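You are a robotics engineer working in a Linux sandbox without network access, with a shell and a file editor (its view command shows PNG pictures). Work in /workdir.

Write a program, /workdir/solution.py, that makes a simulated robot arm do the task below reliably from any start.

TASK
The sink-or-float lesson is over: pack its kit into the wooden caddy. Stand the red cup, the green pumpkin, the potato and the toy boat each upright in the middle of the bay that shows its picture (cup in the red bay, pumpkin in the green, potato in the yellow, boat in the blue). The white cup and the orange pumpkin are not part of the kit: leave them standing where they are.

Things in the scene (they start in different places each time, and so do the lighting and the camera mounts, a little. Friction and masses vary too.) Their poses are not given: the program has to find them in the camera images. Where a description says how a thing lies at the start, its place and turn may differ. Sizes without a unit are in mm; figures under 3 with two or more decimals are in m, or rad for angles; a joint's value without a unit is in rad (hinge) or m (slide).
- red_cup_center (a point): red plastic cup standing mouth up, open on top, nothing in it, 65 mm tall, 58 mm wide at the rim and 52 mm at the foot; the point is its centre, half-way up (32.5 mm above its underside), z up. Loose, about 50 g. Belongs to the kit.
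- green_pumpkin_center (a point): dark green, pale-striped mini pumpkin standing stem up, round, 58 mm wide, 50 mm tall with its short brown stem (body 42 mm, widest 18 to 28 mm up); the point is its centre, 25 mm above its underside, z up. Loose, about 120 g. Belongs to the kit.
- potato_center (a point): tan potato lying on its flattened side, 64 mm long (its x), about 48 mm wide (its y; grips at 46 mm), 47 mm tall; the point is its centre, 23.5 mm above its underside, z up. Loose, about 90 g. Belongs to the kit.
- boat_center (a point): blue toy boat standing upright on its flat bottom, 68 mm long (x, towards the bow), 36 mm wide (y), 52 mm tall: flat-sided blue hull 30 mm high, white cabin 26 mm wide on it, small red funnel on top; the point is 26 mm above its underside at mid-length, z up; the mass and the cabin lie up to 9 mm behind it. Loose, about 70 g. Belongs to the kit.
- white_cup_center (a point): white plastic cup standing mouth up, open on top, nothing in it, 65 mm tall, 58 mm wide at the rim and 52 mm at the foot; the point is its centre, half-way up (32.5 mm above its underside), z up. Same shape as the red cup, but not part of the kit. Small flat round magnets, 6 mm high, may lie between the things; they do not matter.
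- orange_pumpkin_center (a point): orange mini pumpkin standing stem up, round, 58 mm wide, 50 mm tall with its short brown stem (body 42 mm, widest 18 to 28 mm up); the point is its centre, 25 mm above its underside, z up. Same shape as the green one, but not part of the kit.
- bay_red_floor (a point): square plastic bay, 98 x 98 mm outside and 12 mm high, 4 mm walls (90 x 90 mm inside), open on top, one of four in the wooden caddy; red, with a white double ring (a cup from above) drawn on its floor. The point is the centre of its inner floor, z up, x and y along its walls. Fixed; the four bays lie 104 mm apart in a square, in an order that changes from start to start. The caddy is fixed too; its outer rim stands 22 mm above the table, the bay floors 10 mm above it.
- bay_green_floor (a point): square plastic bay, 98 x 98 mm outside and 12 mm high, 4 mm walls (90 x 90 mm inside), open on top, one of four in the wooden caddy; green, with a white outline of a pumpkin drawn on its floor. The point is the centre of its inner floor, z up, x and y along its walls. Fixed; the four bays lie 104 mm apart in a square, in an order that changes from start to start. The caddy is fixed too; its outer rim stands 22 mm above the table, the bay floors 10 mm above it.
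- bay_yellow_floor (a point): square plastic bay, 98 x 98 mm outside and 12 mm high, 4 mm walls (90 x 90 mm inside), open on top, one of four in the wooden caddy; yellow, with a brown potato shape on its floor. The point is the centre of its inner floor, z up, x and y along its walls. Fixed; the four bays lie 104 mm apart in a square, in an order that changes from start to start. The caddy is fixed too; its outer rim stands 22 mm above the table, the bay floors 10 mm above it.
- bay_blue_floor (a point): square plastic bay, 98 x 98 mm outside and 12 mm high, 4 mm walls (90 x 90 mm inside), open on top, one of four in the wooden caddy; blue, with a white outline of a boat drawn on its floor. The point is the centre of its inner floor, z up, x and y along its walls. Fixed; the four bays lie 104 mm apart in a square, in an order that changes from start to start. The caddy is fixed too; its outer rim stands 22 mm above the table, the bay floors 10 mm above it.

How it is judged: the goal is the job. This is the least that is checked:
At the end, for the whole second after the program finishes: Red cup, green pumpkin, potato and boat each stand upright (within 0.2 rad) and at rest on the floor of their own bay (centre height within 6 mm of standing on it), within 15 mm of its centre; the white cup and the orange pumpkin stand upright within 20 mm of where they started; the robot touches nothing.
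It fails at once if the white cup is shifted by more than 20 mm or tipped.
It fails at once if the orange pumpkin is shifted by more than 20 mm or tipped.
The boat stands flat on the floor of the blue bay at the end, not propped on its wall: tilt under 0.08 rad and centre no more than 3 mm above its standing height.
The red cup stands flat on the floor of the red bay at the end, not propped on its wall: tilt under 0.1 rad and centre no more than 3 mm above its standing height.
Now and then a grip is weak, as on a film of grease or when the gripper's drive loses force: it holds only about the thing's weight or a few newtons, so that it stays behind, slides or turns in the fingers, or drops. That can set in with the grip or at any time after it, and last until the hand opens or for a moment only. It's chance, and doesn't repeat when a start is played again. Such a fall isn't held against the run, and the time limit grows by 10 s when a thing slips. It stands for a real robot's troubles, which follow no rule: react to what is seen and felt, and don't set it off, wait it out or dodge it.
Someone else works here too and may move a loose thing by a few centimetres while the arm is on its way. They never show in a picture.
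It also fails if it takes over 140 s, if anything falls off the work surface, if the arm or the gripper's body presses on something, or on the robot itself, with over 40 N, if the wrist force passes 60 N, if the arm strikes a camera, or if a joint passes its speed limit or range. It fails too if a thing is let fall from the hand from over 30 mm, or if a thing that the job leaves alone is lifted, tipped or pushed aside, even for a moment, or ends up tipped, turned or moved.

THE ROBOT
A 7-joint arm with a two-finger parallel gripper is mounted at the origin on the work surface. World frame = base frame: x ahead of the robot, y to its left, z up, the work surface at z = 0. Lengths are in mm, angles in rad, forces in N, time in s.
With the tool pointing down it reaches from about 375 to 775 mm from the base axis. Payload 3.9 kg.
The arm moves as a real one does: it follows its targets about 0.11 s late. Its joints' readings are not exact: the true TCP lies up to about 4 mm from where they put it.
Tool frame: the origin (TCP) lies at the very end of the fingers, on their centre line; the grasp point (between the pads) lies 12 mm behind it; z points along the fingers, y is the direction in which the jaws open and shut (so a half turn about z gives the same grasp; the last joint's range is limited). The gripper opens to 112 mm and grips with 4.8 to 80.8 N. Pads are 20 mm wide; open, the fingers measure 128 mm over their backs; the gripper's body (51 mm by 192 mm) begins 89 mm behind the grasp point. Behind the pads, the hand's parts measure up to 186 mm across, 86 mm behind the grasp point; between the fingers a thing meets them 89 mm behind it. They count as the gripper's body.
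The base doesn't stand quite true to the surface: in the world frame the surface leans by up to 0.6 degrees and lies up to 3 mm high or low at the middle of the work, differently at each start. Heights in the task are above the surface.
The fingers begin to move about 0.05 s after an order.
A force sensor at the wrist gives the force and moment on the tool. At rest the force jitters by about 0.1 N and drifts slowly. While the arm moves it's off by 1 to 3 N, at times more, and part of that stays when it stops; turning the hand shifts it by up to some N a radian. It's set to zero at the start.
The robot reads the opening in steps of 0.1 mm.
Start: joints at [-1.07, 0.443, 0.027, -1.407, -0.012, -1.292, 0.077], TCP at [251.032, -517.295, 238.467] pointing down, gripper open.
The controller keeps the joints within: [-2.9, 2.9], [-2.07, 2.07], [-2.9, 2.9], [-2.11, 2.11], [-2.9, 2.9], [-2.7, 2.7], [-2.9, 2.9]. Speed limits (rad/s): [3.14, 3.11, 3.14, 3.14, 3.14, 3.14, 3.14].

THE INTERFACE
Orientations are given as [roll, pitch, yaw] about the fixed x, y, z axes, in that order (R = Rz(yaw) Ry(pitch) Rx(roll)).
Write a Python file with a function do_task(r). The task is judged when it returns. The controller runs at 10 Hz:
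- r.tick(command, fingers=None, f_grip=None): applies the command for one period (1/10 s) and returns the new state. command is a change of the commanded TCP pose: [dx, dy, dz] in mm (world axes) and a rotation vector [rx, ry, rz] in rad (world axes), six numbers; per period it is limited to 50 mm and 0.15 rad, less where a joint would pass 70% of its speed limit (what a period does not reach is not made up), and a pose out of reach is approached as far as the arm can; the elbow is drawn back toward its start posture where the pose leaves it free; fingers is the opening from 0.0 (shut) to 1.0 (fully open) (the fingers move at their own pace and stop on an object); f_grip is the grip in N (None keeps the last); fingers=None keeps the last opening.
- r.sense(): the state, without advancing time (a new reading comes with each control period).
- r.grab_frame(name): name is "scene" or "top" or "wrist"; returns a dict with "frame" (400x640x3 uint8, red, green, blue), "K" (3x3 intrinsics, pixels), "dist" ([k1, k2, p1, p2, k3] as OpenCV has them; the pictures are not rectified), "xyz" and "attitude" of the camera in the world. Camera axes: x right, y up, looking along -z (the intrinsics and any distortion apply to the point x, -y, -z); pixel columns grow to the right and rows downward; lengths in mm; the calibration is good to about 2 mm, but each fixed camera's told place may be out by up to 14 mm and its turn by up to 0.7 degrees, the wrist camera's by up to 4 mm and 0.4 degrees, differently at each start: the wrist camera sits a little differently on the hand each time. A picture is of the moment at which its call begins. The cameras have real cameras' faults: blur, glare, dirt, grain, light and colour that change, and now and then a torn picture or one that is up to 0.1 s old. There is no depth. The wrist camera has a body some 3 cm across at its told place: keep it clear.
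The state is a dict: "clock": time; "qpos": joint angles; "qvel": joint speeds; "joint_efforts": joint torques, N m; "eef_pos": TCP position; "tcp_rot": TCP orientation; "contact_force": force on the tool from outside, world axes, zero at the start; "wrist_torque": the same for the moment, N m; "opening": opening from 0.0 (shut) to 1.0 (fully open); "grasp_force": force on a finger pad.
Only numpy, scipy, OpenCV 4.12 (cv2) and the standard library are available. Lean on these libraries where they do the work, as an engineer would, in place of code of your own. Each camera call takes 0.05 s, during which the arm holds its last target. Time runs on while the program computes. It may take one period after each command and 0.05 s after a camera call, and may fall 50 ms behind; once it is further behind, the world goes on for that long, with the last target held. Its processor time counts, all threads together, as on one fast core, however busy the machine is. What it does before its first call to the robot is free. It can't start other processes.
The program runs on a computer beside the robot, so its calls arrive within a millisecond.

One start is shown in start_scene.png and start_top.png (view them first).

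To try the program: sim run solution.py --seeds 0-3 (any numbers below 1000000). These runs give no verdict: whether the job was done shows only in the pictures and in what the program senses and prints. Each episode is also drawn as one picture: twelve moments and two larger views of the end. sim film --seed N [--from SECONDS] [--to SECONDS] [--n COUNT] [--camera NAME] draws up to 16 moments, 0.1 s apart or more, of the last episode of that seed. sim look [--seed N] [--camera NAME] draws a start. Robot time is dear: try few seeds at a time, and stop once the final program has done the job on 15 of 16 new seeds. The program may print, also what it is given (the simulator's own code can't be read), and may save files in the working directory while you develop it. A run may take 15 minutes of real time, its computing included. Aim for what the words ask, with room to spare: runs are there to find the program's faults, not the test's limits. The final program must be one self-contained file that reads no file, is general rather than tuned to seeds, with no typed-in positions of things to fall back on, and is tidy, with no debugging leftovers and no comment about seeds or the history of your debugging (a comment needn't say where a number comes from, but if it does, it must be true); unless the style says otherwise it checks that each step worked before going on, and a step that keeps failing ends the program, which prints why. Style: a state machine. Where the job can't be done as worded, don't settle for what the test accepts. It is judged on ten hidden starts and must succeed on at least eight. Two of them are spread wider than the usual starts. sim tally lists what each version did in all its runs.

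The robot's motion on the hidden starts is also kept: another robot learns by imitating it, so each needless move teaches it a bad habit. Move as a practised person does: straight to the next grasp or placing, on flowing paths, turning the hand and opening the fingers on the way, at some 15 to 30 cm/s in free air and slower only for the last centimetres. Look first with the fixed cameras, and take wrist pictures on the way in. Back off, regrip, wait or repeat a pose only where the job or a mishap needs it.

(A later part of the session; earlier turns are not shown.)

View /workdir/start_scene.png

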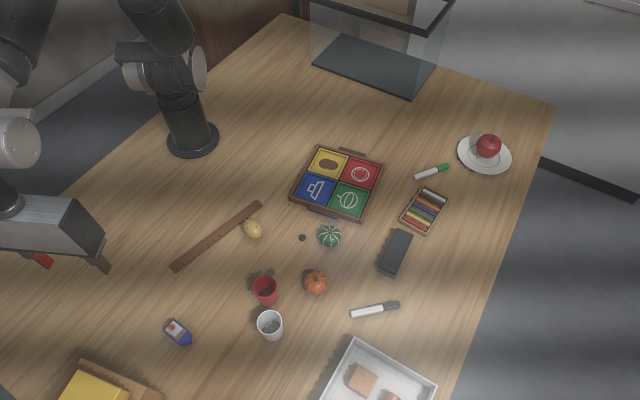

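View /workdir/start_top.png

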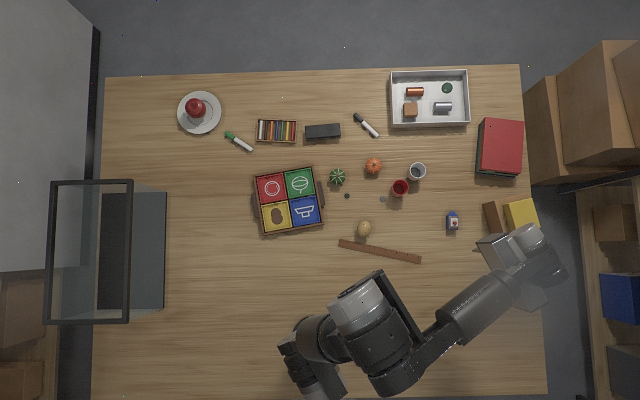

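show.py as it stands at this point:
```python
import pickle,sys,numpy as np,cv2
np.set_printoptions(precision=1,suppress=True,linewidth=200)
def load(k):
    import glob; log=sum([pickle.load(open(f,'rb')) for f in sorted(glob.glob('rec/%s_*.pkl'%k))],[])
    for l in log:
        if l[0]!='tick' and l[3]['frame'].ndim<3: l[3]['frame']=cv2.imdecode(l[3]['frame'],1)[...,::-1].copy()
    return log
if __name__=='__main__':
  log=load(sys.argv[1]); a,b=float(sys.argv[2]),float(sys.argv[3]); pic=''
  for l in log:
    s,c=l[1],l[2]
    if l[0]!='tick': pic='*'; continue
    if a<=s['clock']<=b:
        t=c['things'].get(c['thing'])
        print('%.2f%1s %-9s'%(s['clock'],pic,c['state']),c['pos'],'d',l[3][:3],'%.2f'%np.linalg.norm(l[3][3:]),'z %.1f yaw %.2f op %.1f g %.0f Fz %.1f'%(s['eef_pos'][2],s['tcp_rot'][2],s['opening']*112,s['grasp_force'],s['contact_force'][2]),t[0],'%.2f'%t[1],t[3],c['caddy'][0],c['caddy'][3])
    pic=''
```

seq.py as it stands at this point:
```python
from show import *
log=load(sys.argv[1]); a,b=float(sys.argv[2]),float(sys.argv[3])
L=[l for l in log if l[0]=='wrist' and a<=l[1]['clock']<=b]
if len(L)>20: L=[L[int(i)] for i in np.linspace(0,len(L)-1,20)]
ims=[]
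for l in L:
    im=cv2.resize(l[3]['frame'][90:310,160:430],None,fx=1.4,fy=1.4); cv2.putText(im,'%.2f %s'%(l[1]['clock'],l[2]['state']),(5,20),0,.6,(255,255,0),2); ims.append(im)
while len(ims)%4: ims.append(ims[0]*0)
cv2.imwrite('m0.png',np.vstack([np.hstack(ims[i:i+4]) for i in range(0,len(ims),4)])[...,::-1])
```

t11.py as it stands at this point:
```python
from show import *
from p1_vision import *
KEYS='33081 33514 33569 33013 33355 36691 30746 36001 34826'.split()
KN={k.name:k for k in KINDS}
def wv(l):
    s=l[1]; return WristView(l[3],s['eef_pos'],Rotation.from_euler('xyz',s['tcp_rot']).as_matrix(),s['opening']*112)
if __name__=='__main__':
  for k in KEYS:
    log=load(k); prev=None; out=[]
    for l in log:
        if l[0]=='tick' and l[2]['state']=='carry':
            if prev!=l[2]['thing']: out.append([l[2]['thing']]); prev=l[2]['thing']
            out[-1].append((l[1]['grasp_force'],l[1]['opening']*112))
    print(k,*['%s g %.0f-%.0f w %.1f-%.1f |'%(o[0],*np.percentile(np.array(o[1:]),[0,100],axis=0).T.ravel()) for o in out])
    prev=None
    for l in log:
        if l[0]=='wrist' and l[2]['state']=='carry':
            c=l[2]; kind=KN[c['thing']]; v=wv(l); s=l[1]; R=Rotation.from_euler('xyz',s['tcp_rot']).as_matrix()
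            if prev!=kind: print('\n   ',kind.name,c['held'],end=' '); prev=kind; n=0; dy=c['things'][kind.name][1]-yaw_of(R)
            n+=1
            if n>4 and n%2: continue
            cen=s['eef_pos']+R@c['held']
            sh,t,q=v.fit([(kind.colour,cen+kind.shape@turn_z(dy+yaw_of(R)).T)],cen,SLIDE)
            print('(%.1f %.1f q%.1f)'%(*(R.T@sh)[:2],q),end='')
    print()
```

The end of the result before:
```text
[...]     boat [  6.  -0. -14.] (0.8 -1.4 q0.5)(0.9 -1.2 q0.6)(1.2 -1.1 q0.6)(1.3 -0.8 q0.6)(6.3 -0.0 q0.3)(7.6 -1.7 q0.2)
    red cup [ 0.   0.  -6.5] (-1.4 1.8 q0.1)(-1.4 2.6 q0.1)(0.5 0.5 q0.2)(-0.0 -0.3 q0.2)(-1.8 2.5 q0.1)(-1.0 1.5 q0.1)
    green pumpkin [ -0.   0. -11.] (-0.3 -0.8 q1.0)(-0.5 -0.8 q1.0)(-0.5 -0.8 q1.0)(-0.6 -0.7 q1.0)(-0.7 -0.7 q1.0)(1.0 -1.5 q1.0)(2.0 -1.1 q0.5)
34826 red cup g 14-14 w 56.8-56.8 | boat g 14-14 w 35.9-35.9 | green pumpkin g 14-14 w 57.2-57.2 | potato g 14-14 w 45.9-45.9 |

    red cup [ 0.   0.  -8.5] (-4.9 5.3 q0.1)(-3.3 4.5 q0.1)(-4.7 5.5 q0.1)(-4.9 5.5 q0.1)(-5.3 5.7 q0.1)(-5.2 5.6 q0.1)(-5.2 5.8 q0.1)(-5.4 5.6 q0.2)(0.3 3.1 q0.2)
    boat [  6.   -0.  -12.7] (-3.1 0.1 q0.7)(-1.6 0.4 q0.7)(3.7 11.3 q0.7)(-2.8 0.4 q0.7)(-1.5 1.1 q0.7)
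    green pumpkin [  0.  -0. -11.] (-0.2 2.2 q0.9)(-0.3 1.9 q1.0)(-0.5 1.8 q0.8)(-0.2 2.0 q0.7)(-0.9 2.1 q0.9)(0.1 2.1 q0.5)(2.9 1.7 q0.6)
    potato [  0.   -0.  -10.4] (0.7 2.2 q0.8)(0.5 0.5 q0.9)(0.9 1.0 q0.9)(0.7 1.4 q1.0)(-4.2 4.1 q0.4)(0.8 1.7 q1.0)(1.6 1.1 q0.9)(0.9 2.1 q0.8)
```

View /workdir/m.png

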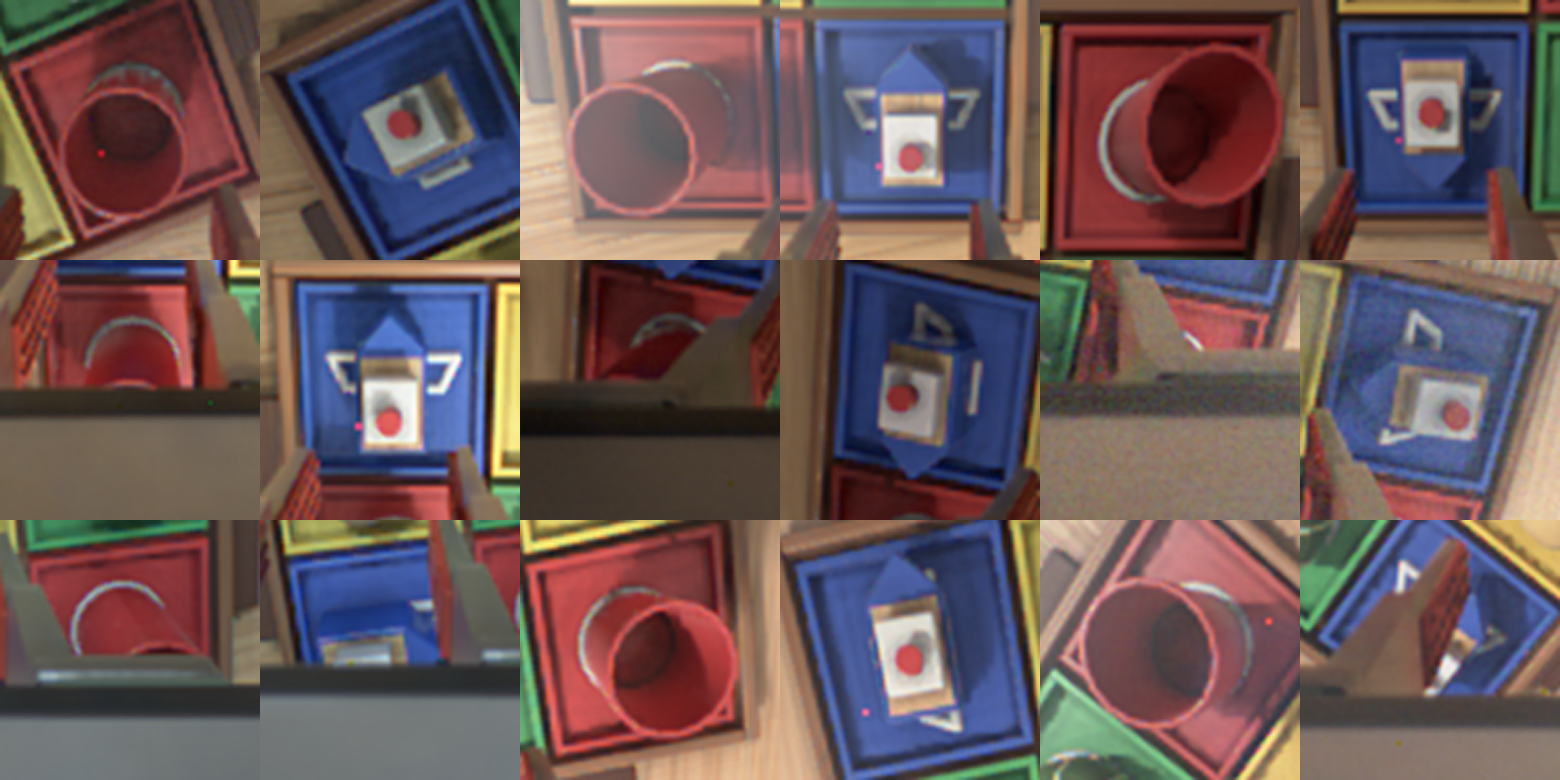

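```bash
cd /workdir; python3 show.py 33514 8 12.2 | cut -c1-130; python3 show.py 36001 22 24 | cut -c1-130|grep -E "grip|carry"|head -8; python3 seq.py 33514 7.5 12.6
cat > t12.py <<'E'
from t11 import *
for k in KEYS:
    log=load(k); prev=None
    for l in log:
        if l[0]=='wrist' and l[2]['state']=='carry':
            c=l[2]; kind=KN[c['thing']]; v=View(l[3]); s=l[1]; R=Rotation.from_euler('xyz',s['tcp_rot']).as_matrix()
            g=cv2.GaussianBlur(np.log(v.image.astype(np.float32).mean(2)+8),(0,0),1); g-=cv2.GaussianBlur(g,(0,0),4)
            if prev!=kind:
                print('\n   ',k,kind.name,end=' '); prev=kind
                p=v.project(s['eef_pos']+R@(c['held']+[{'red cup':22}.get(kind.name,3),0,-kind.height*{'red cup':.5}.get(kind.name,.3)]))
                w=int(kind.width*.6); T=cv2.getRectSubPix(g,(w,34),tuple(p))
            m=cv2.matchTemplate(cv2.getRectSubPix(g,(w+6,34+24),tuple(p)),T,cv2.TM_CCOEFF_NORMED)
            _,q,_,(x,y)=cv2.minMaxLoc(m); print('%d/%.1f'%(y-12,q),end=' ')
E
python3 t12.py
```

View /workdir/m0.png

```text
8.09* approach  [454.3 -81.7  63.9] d [ -1.1  -2.2 -19.2] 0.00 z 84.1 yaw -1.12 op 83.9 g 0 Fz 2.7 [454.3 -81.7] 1.34 4 [621.2 121
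8.19  approach  [454.3 -81.7  45.5] d [ -0.   -0.  -18.4] 0.00 z 68.3 yaw -1.12 op 83.9 g 0 Fz 0.9 [454.3 -81.7] 1.34 4 [621.2 121
8.34* approach  [454.8 -82.1  31.9] d [  0.5  -0.4 -13.6] 0.00 z 46.4 yaw -1.12 op 83.9 g 0 Fz 0.5 [454.8 -82.1] 1.34 5 [621.2 121
8.44  approach  [454.8 -82.1  25.9] d [ 0. -0. -6.] 0.00 z 35.4 yaw -1.12 op 83.9 g 0 Fz -0.7 [454.8 -82.1] 1.34 5 [621.2 121. ] 3
8.54  grip      [454.8 -82.1  25.9] d [0 0 0] 0.00 z 28.0 yaw -1.12 op 81.3 g 0 Fz -1.0 [454.8 -82.1] 1.34 5 [621.2 121. ] 3
8.64  grip      [454.8 -82.1  25.9] d [0 0 0] 0.00 z 26.6 yaw -1.12 op 70.4 g 0 Fz -0.0 [454.8 -82.1] 1.34 5 [621.2 121. ] 3
8.74  grip      [454.8 -82.1  25.9] d [0 0 0] 0.00 z 26.6 yaw -1.12 op 58.2 g 0 Fz -0.2 [454.8 -82.1] 1.34 5 [621.2 121. ] 3
8.84  grip      [454.8 -82.1  25.9] d [0 0 0] 0.00 z 26.6 yaw -1.12 op 57.2 g 14 Fz 1.6 [454.8 -82.1] 1.34 5 [621.2 121. ] 3
8.94  carry     [454.8 -82.1  35.9] d [ 0.  0. 10.] 0.00 z 26.6 yaw -1.12 op 57.3 g 10 Fz -1.2 [454.8 -82.1] 1.34 5 [621.2 121. ] 
9.04  carry     [454.8 -82.1  53.6] d [ 0.   0.  17.7] 0.00 z 32.4 yaw -1.12 op 57.6 g 5 Fz -1.7 [454.8 -82.1] 1.34 5 [621.2 121. 
9.19* carry     [458.7 -73.9  65.3] d [ 3.9  8.1 11.7] 0.00 z 52.3 yaw -1.12 op 57.6 g 5 Fz -1.3 [454.8 -82.1] 1.34 5 [621.2 121. 
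9.29  carry     [466.4 -57.7  70.9] d [ 7.7 16.2  5.6] 0.00 z 63.0 yaw -1.13 op 57.6 g 5 Fz 0.1 [454.8 -82.1] 1.34 5 [621.2 121. ]
9.44* carry     [478.  -33.3  70.9] d [11.6 24.4 -0. ] 0.00 z 71.8 yaw -1.13 op 57.6 g 5 Fz -0.2 [454.8 -82.1] 1.34 5 [618.4 115.8
9.54  carry     [490.9  -6.2  70.9] d [12.9 27.1 -0. ] 0.00 z 75.2 yaw -1.13 op 57.6 g 5 Fz -1.0 [454.8 -82.1] 1.34 5 [618.4 115.8
9.69* carry     [503.8  20.9  70.9] d [12.9 27.1 -0. ] 0.00 z 75.5 yaw -1.12 op 57.6 g 5 Fz -0.9 [454.8 -82.1] 1.34 5 [618.6 116.2
9.79  carry     [516.7  48.   70.9] d [12.9 27.1 -0. ] 0.00 z 76.0 yaw -1.13 op 57.6 g 5 Fz -0.6 [454.8 -82.1] 1.34 5 [618.6 116.2
9.94* carry     [529.5  75.1  70.9] d [12.8 27.1 -0. ] 0.00 z 75.6 yaw -1.12 op 57.6 g 5 Fz -1.2 [454.8 -82.1] 1.34 5 [618.7 116.9
10.04  carry     [542.4 102.2  70.9] d [12.8 27.1 -0. ] 0.00 z 76.3 yaw -1.13 op 57.6 g 5 Fz 0.7 [454.8 -82.1] 1.34 5 [618.7 116.9
10.19* carry     [555.1 129.2  70.9] d [12.7 27.  -0. ] 0.00 z 75.6 yaw -1.12 op 57.2 g 4 Fz -0.7 [454.8 -82.1] 1.34 5 [618.8 118.
10.29  carry     [565.2 150.5  70.9] d [10.  21.3 -0. ] 0.00 z 76.1 yaw -1.13 op 55.4 g 5 Fz -0.6 [454.8 -82.1] 1.34 5 [618.8 118.
10.44* carry     [572.7 166.5  67.3] d [ 7.6 16.  -3.6] 0.00 z 74.4 yaw -1.12 op 55.4 g 5 Fz -0.2 [454.8 -82.1] 1.34 5 [619.3 119.
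10.54  carry     [577.6 176.7  62.9] d [ 4.9 10.3 -4.4] 0.00 z 70.8 yaw -1.12 op 55.4 g 5 Fz -0.4 [454.8 -82.1] 1.34 5 [619.3 119.
10.69* carry     [579.8 181.7  52.1] d [  2.3   4.9 -10.8] 0.00 z 62.3 yaw -1.12 op 55.4 g 5 Fz 0.4 [454.8 -82.1] 1.34 5 [619.5 11
10.79  carry     [579.8 181.7  47.9] d [ 0.   0.  -4.2] 0.00 z 54.1 yaw -1.12 op 55.4 g 5 Fz -0.8 [454.8 -82.1] 1.34 5 [619.5 119.
10.94* carry     [580.1 182.1  43.9] d [ 0.2  0.4 -4. ] 0.00 z 47.9 yaw -1.12 op 55.4 g 5 Fz -0.2 [454.8 -82.1] 1.34 5 [619.8 120.
11.04  set_down  [580.1 182.1  41.9] d [ 0.  0. -2.] 0.00 z 45.8 yaw -1.12 op 55.4 g 5 Fz -0.2 [454.8 -82.1] 1.34 5 [619.8 120.2] 
11.14  set_down  [580.1 182.1  39.9] d [ 0.  0. -2.] 0.00 z 44.0 yaw -1.12 op 55.4 g 5 Fz 0.1 [454.8 -82.1] 1.34 5 [619.8 120.2] 7
11.24  set_down  [580.1 182.1  37.9] d [ 0.  0. -2.] 0.00 z 41.7 yaw -1.12 op 55.3 g 5 Fz 0.8 [454.8 -82.1] 1.34 5 [619.8 120.2] 7
11.34  set_down  [580.1 182.1  35.9] d [ 0.  0. -2.] 0.00 z 39.3 yaw -1.12 op 55.3 g 5 Fz 0.5 [454.8 -82.1] 1.34 5 [619.8 120.2] 7
11.44  set_down  [580.1 182.1  33.9] d [ 0.  0. -2.] 0.00 z 36.9 yaw -1.12 op 55.3 g 5 Fz 0.7 [454.8 -82.1] 1.34 5 [619.8 120.2] 7
11.54  set_down  [580.1 182.1  31.9] d [ 0.  0. -2.] 0.00 z 34.7 yaw -1.12 op 55.3 g 5 Fz 0.7 [454.8 -82.1] 1.34 5 [619.8 120.2] 7
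11.64  set_down  [580.1 182.1  29.9] d [ 0.  0. -2.] 0.00 z 32.5 yaw -1.12 op 55.3 g 5 Fz 0.3 [454.8 -82.1] 1.34 5 [619.8 120.2] 7
11.74  set_down  [580.1 182.1  27.9] d [ 0.  0. -2.] 0.00 z 32.3 yaw -1.12 op 55.2 g 14 Fz 23.2 [454.8 -82.1] 1.34 5 [619.8 120.2]
11.84  release   [580.1 182.1  32.3] d [0.  0.  4.5] 0.00 z 31.4 yaw -1.12 op 57.8 g 0 Fz 0.8 [454.8 -82.1] 1.34 5 [619.8 120.2] 7
11.94  release   [580.1 182.1  32.3] d [0 0 0] 0.00 z 31.2 yaw -1.12 op 65.6 g 0 Fz 0.4 [454.8 -82.1] 1.34 5 [619.8 120.2] 7
12.09* approach  [580.1 182.1  42.3] d [ 0.  0. 10.] 0.00 z 31.3 yaw -1.12 op 67.1 g 0 Fz -0.6 [ 691.  -156.8] 4.35 1 [619.8 120.2
12.19  approach  [580.1 182.1  62.3] d [ 0.  0. 20.] 0.00 z 37.5 yaw -1.12 op 67.2 g 0 Fz -1.9 [ 691.  -156.8] 4.35 1 [619.8 120.2
22.64  grip      [ 556.  -312.6   14. ] d [0 0 0] 0.00 z 15.1 yaw 1.51 op 81.3 g 0 Fz -0.8 [ 556.  -312.6] 0.18 5 [450.4 174. ] 5
22.74  grip      [ 556.  -312.6   14. ] d [0 0 0] 0.00 z 14.3 yaw 1.51 op 70.4 g 0 Fz 0.1 [ 556.  -312.6] 0.18 5 [450.4 174. ] 5
22.84  grip      [ 556.  -312.6   14. ] d [0 0 0] 0.00 z 13.9 yaw 1.51 op 58.2 g 1 Fz 0.1 [ 556.  -312.6] 0.18 5 [450.4 174. ] 5
22.94  grip      [ 556.  -312.6   14. ] d [0 0 0] 0.00 z 13.8 yaw 1.51 op 57.0 g 14 Fz 12.1 [ 556.  -312.6] 0.18 5 [450.4 174. ] 5
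23.04  carry     [ 556.  -312.6   24. ] d [ 0.  0. 10.] 0.00 z 13.9 yaw 1.51 op 57.0 g 14 Fz -2.0 [ 556.  -312.6] 0.18 5 [450.4 17
23.14  carry     [ 556.  -312.6   41.7] d [ 0.   0.  17.7] 0.00 z 19.1 yaw 1.51 op 57.0 g 14 Fz -2.8 [ 556.  -312.6] 0.18 5 [450.4
23.29* carry     [ 553.  -304.1   53.4] d [-3.   8.5 11.7] 0.00 z 40.3 yaw 1.51 op 57.0 g 14 Fz -2.3 [ 556.  -312.6] 0.18 5 [450.4
23.39  carry     [ 547.1 -287.2   59. ] d [-6.  17.   5.6] 0.00 z 52.9 yaw 1.51 op 57.0 g 14 Fz -0.1 [ 556.  -312.6] 0.18 5 [450.4

    33081 boat 0/1.0 0/1.0 0/1.0 0/1.0 0/1.0 0/0.9 0/1.0 0/1.0 0/1.0 0/0.9 0/0.8 0/0.8 0/0.7 1/0.6 1/0.6 1/0.6 
    33081 potato 0/1.0 0/1.0 0/1.0 0/1.0 0/0.9 0/0.9 0/0.9 0/0.8 
    33081 green pumpkin 0/1.0 0/1.0 0/1.0 0/1.0 0/1.0 0/1.0 0/1.0 0/1.0 0/1.0 0/0.9 
    33081 red cup 0/1.0 0/1.0 0/0.9 0/0.9 0/0.8 0/0.8 0/0.8 0/0.7 0/0.7 0/0.6 0/0.7 0/0.6 
    33514 green pumpkin 0/1.0 0/1.0 0/1.0 0/1.0 0/1.0 0/1.0 0/1.0 0/1.0 0/1.0 
    33514 red cup 0/1.0 0/1.0 0/1.0 0/0.8 0/0.8 -5/0.6 -5/0.6 -6/0.8 
    33514 potato 0/1.0 0/1.0 0/0.9 0/0.8 0/0.7 0/0.5 0/0.4 0/0.4 
    33514 boat 0/1.0 3/1.0 3/1.0 3/0.9 3/0.9 3/0.8 4/0.7 4/0.6 4/0.5 8/0.5 
    33569 red cup 0/1.0 0/1.0 0/1.0 0/0.9 0/1.0 0/0.9 0/0.9 1/0.9 1/0.9 1/0.9 
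    33569 green pumpkin 0/1.0 0/1.0 0/1.0 0/1.0 0/1.0 0/1.0 0/1.0 
    33569 potato 0/1.0 0/1.0 0/1.0 0/0.9 0/0.8 0/0.5 0/0.4 1/0.4 1/0.5 
    33569 boat 0/1.0 0/1.0 0/1.0 0/0.9 0/0.8 0/0.8 0/0.8 0/0.8 0/0.8 
    33013 green pumpkin 0/1.0 0/1.0 0/1.0 0/1.0 0/0.9 0/0.9 0/0.9 0/0.9 0/0.9 0/0.9 0/0.9 
    33013 potato 0/1.0 0/1.0 0/1.0 0/1.0 0/1.0 0/0.9 0/0.9 
    33013 red cup 0/1.0 0/1.0 0/1.0 0/1.0 0/1.0 0/1.0 0/1.0 0/0.9 0/0.9 0/0.9 
    33013 boat 0/1.0 0/1.0 0/1.0 0/0.9 0/0.9 0/0.8 0/0.8 0/0.7 
    33355 red cup 0/1.0 0/1.0 0/1.0 0/0.9 0/0.9 0/0.9 0/0.9 0/0.9 0/0.9 0/0.9 0/0.9 0/0.9 0/0.9 
    33355 green pumpkin 0/1.0 0/1.0 0/1.0 0/1.0 0/1.0 0/1.0 0/1.0 0/0.9 0/0.9 0/0.9 0/0.9 
    33355 boat 0/1.0 0/1.0 0/1.0 0/1.0 0/1.0 0/1.0 0/1.0 0/1.0 
    33355 potato 0/1.0 0/1.0 0/1.0 0/1.0 0/1.0 0/0.9 -1/0.9 -1/0.9 -1/0.9 -1/0.8 -1/0.8 -1/0.8 
    36691 boat 0/1.0 0/1.0 0/1.0 0/1.0 0/1.0 0/1.0 0/1.0 0/1.0 0/0.9 1/0.9 0/0.9 
    36691 red cup 0/1.0 0/0.9 0/1.0 0/1.0 0/0.9 0/0.9 0/0.9 0/0.9 0/0.9 0/0.9 
    36691 green pumpkin 0/1.0 0/1.0 0/1.0 0/0.9 0/0.9 0/0.9 0/0.9 
    36691 potato 0/1.0 0/0.8 0/0.9 0/0.8 0/0.8 0/0.7 0/0.7 0/0.7 0/0.7 0/0.7 0/0.7 0/0.7 0/0.7 
    30746 red cup 0/1.0 0/1.0 0/1.0 0/1.0 0/0.9 0/0.9 0/0.9 0/0.9 0/0.9 0/0.9 0/0.9 0/0.9 0/0.8 
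    30746 green pumpkin 0/1.0 0/1.0 0/1.0 0/1.0 0/1.0 0/1.0 0/1.0 0/1.0 
    30746 boat 0/1.0 0/1.0 0/1.0 0/0.9 0/0.9 1/0.7 1/0.8 1/0.8 1/0.8 
    30746 potato 0/1.0 0/1.0 0/1.0 0/1.0 0/1.0 0/1.0 0/1.0 
    36001 potato 0/1.0 0/0.9 0/0.9 0/0.8 0/0.8 0/0.8 0/0.7 0/0.6 0/0.6 0/0.7 0/0.7 0/0.7 
    36001 boat 0/1.0 0/1.0 0/1.0 0/1.0 0/0.9 0/0.8 0/0.6 -1/0.6 
    36001 red cup 0/1.0 0/1.0 0/0.9 0/1.0 0/1.0 0/0.9 0/0.8 1/0.7 1/0.7 
    36001 green pumpkin 0/1.0 0/1.0 0/1.0 0/1.0 0/1.0 0/1.0 -1/1.0 -1/0.9 -1/0.9 -1/0.9 -1/0.9 
    34826 red cup 0/1.0 0/1.0 0/0.9 0/0.9 0/0.9 0/0.9 0/1.0 0/1.0 0/1.0 0/0.9 0/0.9 0/0.9 0/0.9 0/0.9 
    34826 boat 0/1.0 0/1.0 0/0.9 -1/0.9 -1/0.9 -1/0.9 -1/0.8 
    34826 green pumpkin 0/1.0 0/1.0 0/1.0 0/1.0 0/1.0 0/1.0 0/0.9 0/0.9 0/0.9 0/0.9 0/0.9 
    34826 potato 0/1.0 0/1.0 0/1.0 0/1.0 0/1.0 0/0.9 0/0.9 0/0.9 0/0.8 0/0.8 0/0.7 0/0.7
```

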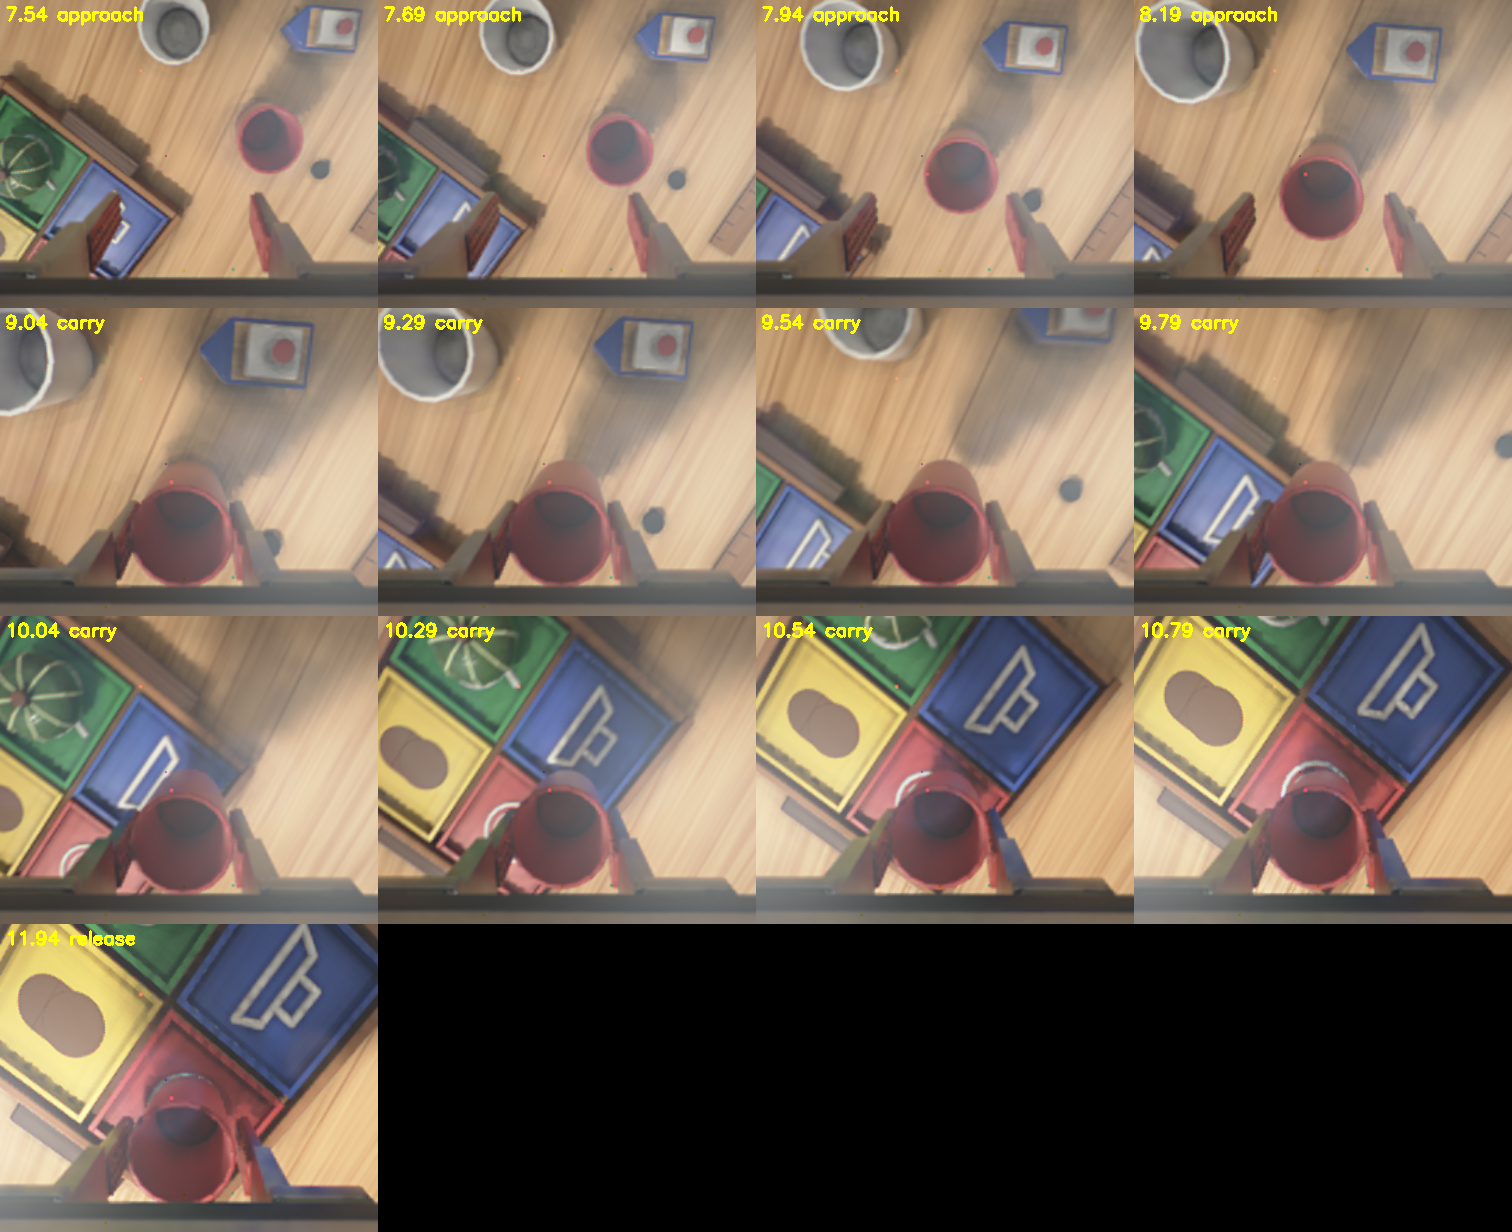

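```bash
cd /workdir; cat > t13.py <<'E'
from t11 import *
DECK=np.vstack([prism([(-32,-16),(13,-16),(13,16),(-32,16)],4), prism([(-26,-13),(4,-13),(4,13),(-26,13)],19)])
RIM=lathe([(29,32.5)])
def maps(v,cad):
    d=[]
    for n in BAY_COLOURS:
        rim,_=outline(v,np.append(cad.bay(n),0)+BAY*[.85,.85,.7]@turn_z(cad.yaw).T); px=v.project(rim)
        ok=sample(v.usable,px)*sample(v.map(n),px)>.4
        if ok.sum()<4: continue
        a,b,_=cv2.split(v.colour); ca,cb=np.median(sample(a,px)[ok]),np.median(sample(b,px)[ok])
        d.append(np.hypot(a-ca,b-cb)/np.hypot(ca,cb))
    v.maps['foreign']=cv2.morphologyEx(ramp(np.min(d,0),.2,.5).astype(np.float32),cv2.MORPH_OPEN,np.ones((7,7)))
    g=cv2.log(v.image[:HAND_ROW,:,0].astype(np.float32)+8); g=cv2.GaussianBlur(g,(0,0),.7)
    v.maps['rim']=cv2.dilate(ramp(cv2.morphologyEx(g,cv2.MORPH_TOPHAT,np.ones((7,7))),.04,.2)*ramp(v.colour[...,0],.05,.2),np.ones((3,3)))
M={'red cup':('rim',RIM),'boat':('foreign',DECK),'potato':('foreign',POTATO),'green pumpkin':('foreign',PUMPKIN)}
ims=[]
for k in KEYS:
    log=load(k); W=[l for l in log if l[0]=='wrist']
    cad=Caddy(*W[-1][2]['caddy'])
    for n,(mp,pts) in M.items():
        kind=KN[n]; pos=[];neg=[]; cen=np.append(cad.bay(kind.bay),10+kind.height/2); best=None
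        for l in W:
            c=l[2]
            if 'things' not in c or np.linalg.norm(l[1]['eef_pos'][:2]-cen[:2])>160 or (c['thing']==n and c['state']=='carry'): continue
            v=wv(l); 
            if c['state']=='carry': v.hide(l[1]['eef_pos']+[0,0,10]+KN[c['thing']].shape)
            if v.share_in_sight(cen+pts)<.6: continue
            maps(v,cad); y0=c['things'][n][1]
            sh=shifts_within(30,4)
            s,sc,y=max([(*v.search(mp,cen+pts@turn_z(y).T,sh),y) for y in ([0] if kind.is_round else y0+np.arange(0,np.pi,np.pi/6))],key=lambda e:e[1])
            s2,t,q=v.fit([(mp,cen+s+pts@turn_z(y).T)],cen+s,SLIDE if kind.is_round else SLIDE_AND_SPIN,(5,3,3))
            (pos if c['things'][n][4] else neg).append((*(s+s2)[:2],sc,q))
            if c['things'][n][4]:
                im=np.hstack([v.image[:280],np.repeat((v.maps[mp]*200).astype(np.uint8)[...,None],3,2)])
                p=v.project(cen+[0,0,15])
                for u in v.project(outline(v,cen+s+s2+pts@(t@turn_z(y)).T)[0]): cv2.circle(im,tuple(u.round().astype(int)),0,(0,255,255))
                if best is None or c['state']!='release' : best=np.vstack([cv2.getRectSubPix(im,(110,100),(p[0]+o,p[1])) for o in(0,640)])
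        ims.append(cv2.resize(best if best is not None else np.zeros((200,110,3),np.uint8),None,fx=1.3,fy=1.3))
        print(k,n,'POS',*['(%.0f %.0f s%.1f q%.1f)'%p for p in pos[:3]+pos[3:][-2:]],'NEG',*['s%.1f/q%.1f'%p[2:] for p in sorted(neg,key=lambda p:-p[2]-p[3])[:3]])
cv2.imwrite('m.png',np.vstack([np.hstack(ims[i:i+12]) for i in range(0,36,12)])[...,::-1])
E
python3 t13.py
```

View /workdir/m.png

```text
33081 red cup POS (-0 3 s0.6 q0.7) NEG s0.4/q0.3 s0.4/q0.2 s0.3/q0.3
33081 boat POS (11 -20 s0.8 q0.9) (7 -22 s1.0 q0.9) (7 -22 s1.0 q0.9) (7 -22 s0.9 q1.0) (6 -22 s1.0 q0.9) NEG
33081 potato POS (-1 5 s0.6 q0.7) NEG s0.6/q0.7 s0.6/q0.6 s0.5/q0.5
33081 green pumpkin POS (3 3 s0.3 q0.7) (4 2 s0.7 q0.8) (3 -0 s0.7 q0.9) (4 -0 s0.7 q0.9) (3 -0 s0.6 q1.0) NEG s0.4/q0.5 s0.3/q0.6 s0.4/q0.5
33514 red cup POS (0 -3 s0.3 q0.6) (0 -3 s0.5 q0.6) (-0 -2 s0.4 q0.6) (0 -2 s0.4 q0.6) (-1 -2 s0.8 q0.8) NEG
33514 boat POS (6 -1 s0.7 q0.8) (4 -2 s1.0 q1.0) NEG s0.4/q0.3 s0.3/q0.3 s0.3/q0.2
33514 potato POS (13 -19 s0.4 q0.3) (-3 -18 s0.4 q0.3) (-25 -9 s0.2 q0.1) (-8 -30 s0.3 q0.2) (-4 -17 s0.6 q0.5) NEG s0.6/q0.5 s0.5/q0.6 s0.5/q0.6
33514 green pumpkin POS (7 -13 s0.3 q0.3) (-7 -12 s0.4 q0.3) (-13 -8 s0.3 q0.3) (-1 -2 s0.5 q0.8) (-3 -3 s0.4 q0.7) NEG
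33569 red cup POS (-3 -2 s0.3 q0.5) (-11 -6 s0.3 q0.3) (1 -1 s0.4 q0.5) (1 -4 s0.6 q0.8) (0 -4 s0.7 q0.8) NEG
33569 boat POS (22 -0 s0.9 q1.0) (21 -0 s1.0 q1.0) NEG s0.3/q0.4 s0.2/q0.4
33569 potato POS (-1 4 s0.7 q0.9) (0 1 s0.9 q0.7) (-2 1 s0.9 q0.8) (-0 -0 s0.8 q0.9) (-2 -0 s1.0 q0.8) NEG
33569 green pumpkin POS (-0 2 s0.6 q0.7) (-0 1 s0.7 q0.7) (-1 0 s0.8 q0.8) (1 3 s0.4 q0.6) (-1 -0 s0.6 q0.8) NEG s0.2/q0.3
33013 red cup POS (-3 -24 s0.5 q0.4) NEG
33013 boat POS (5 -1 s0.6 q1.0) (2 -1 s1.0 q1.0) NEG s0.5/q0.7 s0.5/q0.7 s0.5/q0.6
33013 potato POS (-1 -2 s0.6 q0.8) (-2 -2 s1.0 q1.0) (-3 -2 s0.7 q1.0) (-2 -4 s0.6 q0.7) (-3 -3 s0.9 q0.9) NEG s0.9/q0.9 s0.9/q0.9 s0.8/q0.8
33013 green pumpkin POS (-4 -4 s0.7 q0.9) (-4 -3 s0.7 q1.0) (-3 -4 s0.8 q1.0) (1 5 s0.3 q0.5) (4 0 s0.5 q0.5) NEG
33355 red cup POS (-0 1 s0.5 q0.7) (-0 2 s0.7 q0.7) (-1 2 s0.5 q0.7) (-1 3 s0.3 q0.5) NEG
33355 boat POS (1 -6 s0.7 q0.9) (-1 -7 s0.9 q0.9) (-1 -7 s0.9 q0.9) (-1 -8 s0.9 q0.9) (-1 -6 s1.0 q0.9) NEG s0.5/q0.6 s0.4/q0.6 s0.6/q0.2
33355 potato POS (-1 2 s0.9 q0.8) NEG s0.8/q0.9 s0.8/q0.8 s0.6/q0.9
33355 green pumpkin POS (-1 -2 s0.4 q0.5) NEG
36691 red cup POS (-0 -29 s0.5 q0.5) (-0 -3 s0.5 q0.8) (-0 -4 s0.7 q0.8) NEG s0.3/q0.3 s0.3/q0.2 s0.2/q0.2
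36691 boat POS (7 -7 s0.8 q1.0) (7 -4 s0.7 q0.9) (-12 -1 s0.7 q0.8) (6 0 s0.7 q1.0) (5 -0 s1.0 q1.0) NEG
36691 potato POS (-1 -2 s0.8 q0.8) NEG s1.0/q0.9 s0.9/q1.0 s0.9/q0.9
36691 green pumpkin POS (1 -7 s0.2 q0.3) NEG s0.4/q0.5 s0.3/q0.5 s0.4/q0.4
30746 red cup POS (1 2 s0.5 q0.8) (0 -1 s0.5 q0.8) (1 -2 s0.5 q0.9) (-1 -10 s0.4 q0.5) (-3 -14 s0.4 q0.5) NEG
30746 boat POS (4 17 s0.9 q1.0) (3 17 s1.0 q1.0) (3 18 s0.9 q1.0) (1 21 s0.8 q0.8) (1 22 s0.8 q0.8) NEG
30746 potato POS (-0 1 s0.8 q0.9) (-1 0 s1.0 q1.0) NEG s1.0/q0.9 s0.9/q0.9 s0.9/q0.9
30746 green pumpkin POS (-0 -0 s0.4 q0.9) (0 0 s0.4 q0.9) (0 0 s0.5 q1.0) (3 5 s0.5 q0.3) (-0 0 s0.6 q0.9) NEG s0.3/q0.4 s0.3/q0.3 s0.3/q0.3
36001 red cup POS (1 1 s0.4 q0.5) (-1 -0 s0.4 q0.6) (-0 -0 s0.7 q0.7) (-1 -0 s0.3 q0.5) (-1 -0 s0.8 q0.9) NEG s0.5/q0.3 s0.5/q0.3 s0.5/q0.3
36001 boat POS (-2 7 s0.8 q1.0) (-1 9 s0.9 q0.8) (-1 9 s0.9 q0.8) (-1 8 s0.9 q0.9) (-1 7 s0.9 q0.9) NEG
36001 potato POS (-1 4 s0.8 q1.0) (4 -0 s0.8 q0.6) (-1 3 s0.9 q1.0) (2 -0 s0.8 q0.8) (1 -1 s1.0 q0.8) NEG
36001 green pumpkin POS (-1 -2 s0.6 q0.7) (-1 1 s0.6 q0.9) NEG s0.5/q0.5 s0.4/q0.4 s0.3/q0.4
34826 red cup POS (-6 -4 s0.8 q0.7) (-6 -4 s0.7 q0.8) (-6 -3 s0.7 q0.7) (-3 -1 s0.9 q0.9) (-4 -0 s0.8 q0.8) NEG
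34826 boat POS (4 -3 s0.7 q1.0) (3 -4 s0.9 q1.0) (3 -4 s0.9 q0.9) (3 -3 s0.5 q0.9) (6 -2 s0.6 q0.8) NEG s0.3/q0.3 s0.2/q0.3 s0.2/q0.4
34826 potato POS (4 -3 s0.6 q0.9) (3 -1 s0.9 q1.0) NEG s0.9/q1.0 s0.9/q1.0 s0.8/q0.8
34826 green pumpkin POS (-3 -2 s0.5 q0.8) (-6 -2 s0.3 q0.3) (-11 22 s0.3 q0.2) (4 4 s0.3 q0.6) NEG s0.2/q0.2 s0.1/q0.1 s0.1/q0.0
```

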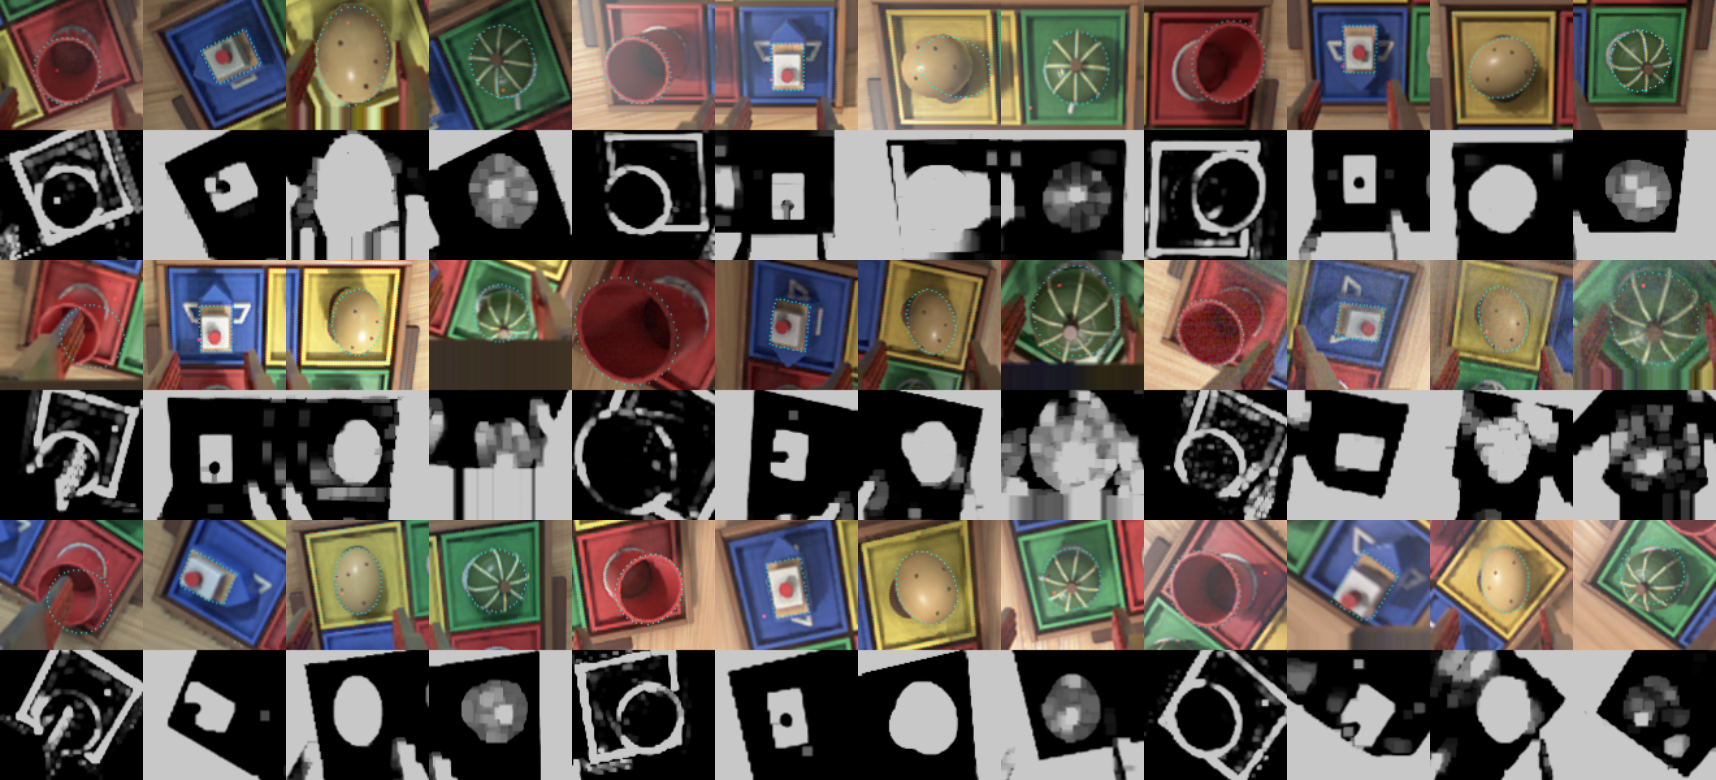

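```bash
cd /workdir; cat > t14.py <<'E'
from t11 import *
rows=[]
for k in ['33569','33013','30746','36001']:
    L=[l for l in load(k) if l[0]=='wrist' and l[2].get('thing')=='boat' and l[2]['state']=='approach']; row=[]
    for l,z in ((L[-1],0),(L[-1],30),(L[-1],45),(L[-1],52)):
        v=wv(l); xy,yaw=L[-1][2]['things']['boat'][:2]
        c,yaw,q=fit_standing(v,KN['boat'],np.append(xy,26),[yaw],10)
        g=np.mgrid[50:-50:-.28,50:-50:-.28]; P=np.dstack([g[0],g[1],g[0]*0+z-26])@turn_z(yaw).T+c
        im=cv2.remap(v.image,v.project(P).astype(np.float32),None,cv2.INTER_CUBIC)
        for x in range(-40,41,10):
            for y in range(-40,41,10): cv2.circle(im,(int((50-y)/.28),int((50-x)/.28)),2 if x==y==0 else 1,(0,255,0),-1)
        cv2.polylines(im,[((50-HULL[::2,1::-1])/.28).astype(int)],True,(255,255,0)); row.append(im)
    rows.append(np.hstack(row))
cv2.imwrite('m.png',np.vstack(rows)[...,::-1])
E
python3 t14.py
```

View /workdir/m.png

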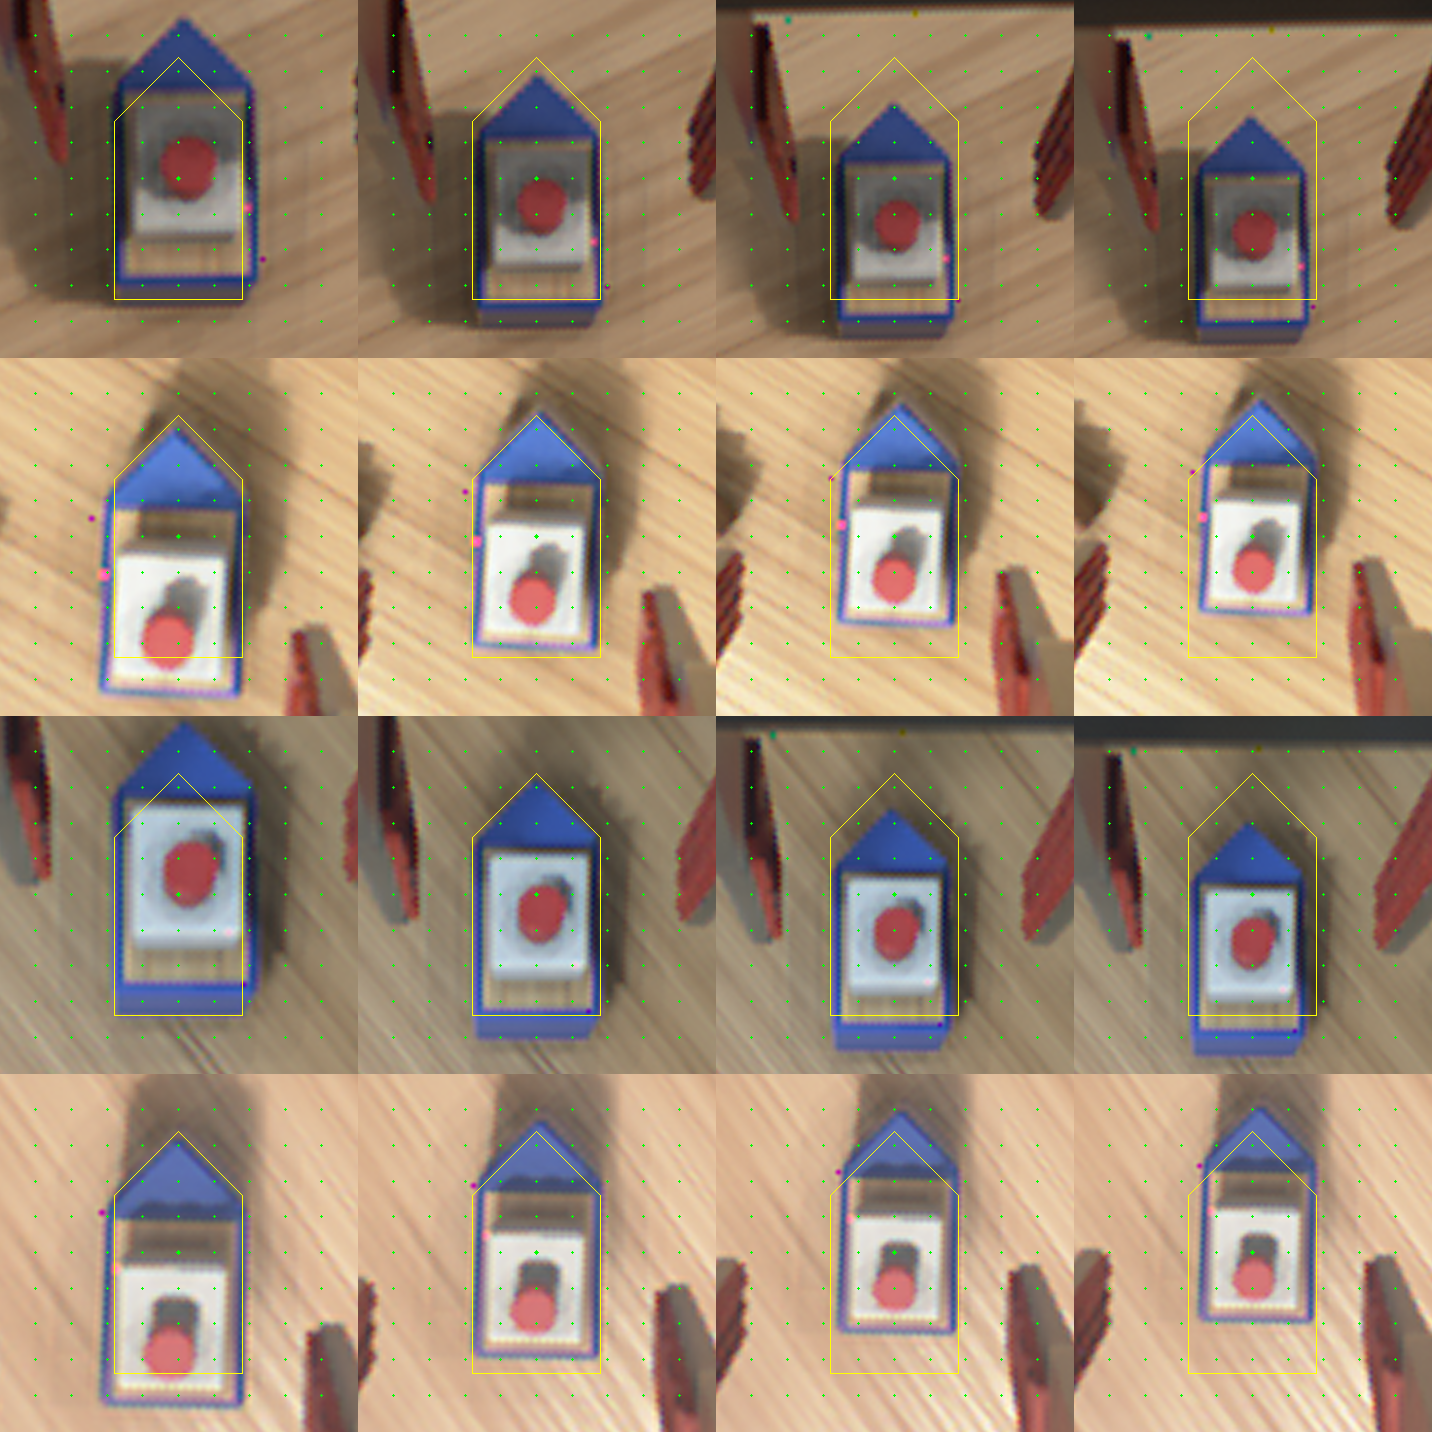

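```bash
cd /workdir; cat > t15.py <<'E'
from t11 import *
np.set_printoptions(precision=2)
for k in KEYS:
    W=[l for l in load(k) if l[0]=='wrist' and 'things' in l[2]]; cad=Caddy(*W[-1][2]['caddy']); out={}
    for l in W:
        p=l[2]['things']['potato'][4]; c=np.append(cad.bay('yellow'),40 if p else 10)
        if np.linalg.norm(l[1]['eef_pos'][:2]-c[:2])>200 or l[2]['state']=='carry' and np.linalg.norm(l[1]['eef_pos'][:2]-c[:2])<90: continue
        v=wv(l); px=v.project(c+shifts_within(13,3))[None]
        if sample(v.usable,px).min()<1: continue
        out.setdefault(p,[]).append([np.median(sample(x,px)) for x in cv2.split(v.colour)])
    print(k,{p:np.median(o,0) for p,o in out.items()})
E
python3 t15.py
```

```text
33081 {False: array([ 0.01, -0.08, -0.02], dtype=float32), True: array([-0.01,  0.01,  0.14], dtype=float32)}
33514 {False: array([ 0.02, -0.1 , -0.11], dtype=float32), True: array([-0.01, -0.  ,  0.11], dtype=float32)}
33569 {True: array([-0.03,  0.05,  0.12], dtype=float32)}
33013 {False: array([ 0.01, -0.02, -0.09], dtype=float32), True: array([-0.03,  0.04,  0.16], dtype=float32)}
33355 {False: array([ 0.02, -0.03, -0.11], dtype=float32), True: array([-0.01,  0.05,  0.15], dtype=float32)}
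36691 {False: array([ 0.  , -0.04, -0.08], dtype=float32), True: array([-0.02,  0.04,  0.06], dtype=float32)}
30746 {False: array([ 0.03, -0.03, -0.11], dtype=float32), True: array([-0.03,  0.03,  0.19], dtype=float32)}
36001 {True: array([-0.04,  0.03,  0.24], dtype=float32)}
34826 {False: array([-0.01, -0.06,  0.02], dtype=float32), True: array([-0.05,  0.04,  0.21], dtype=float32)}
```

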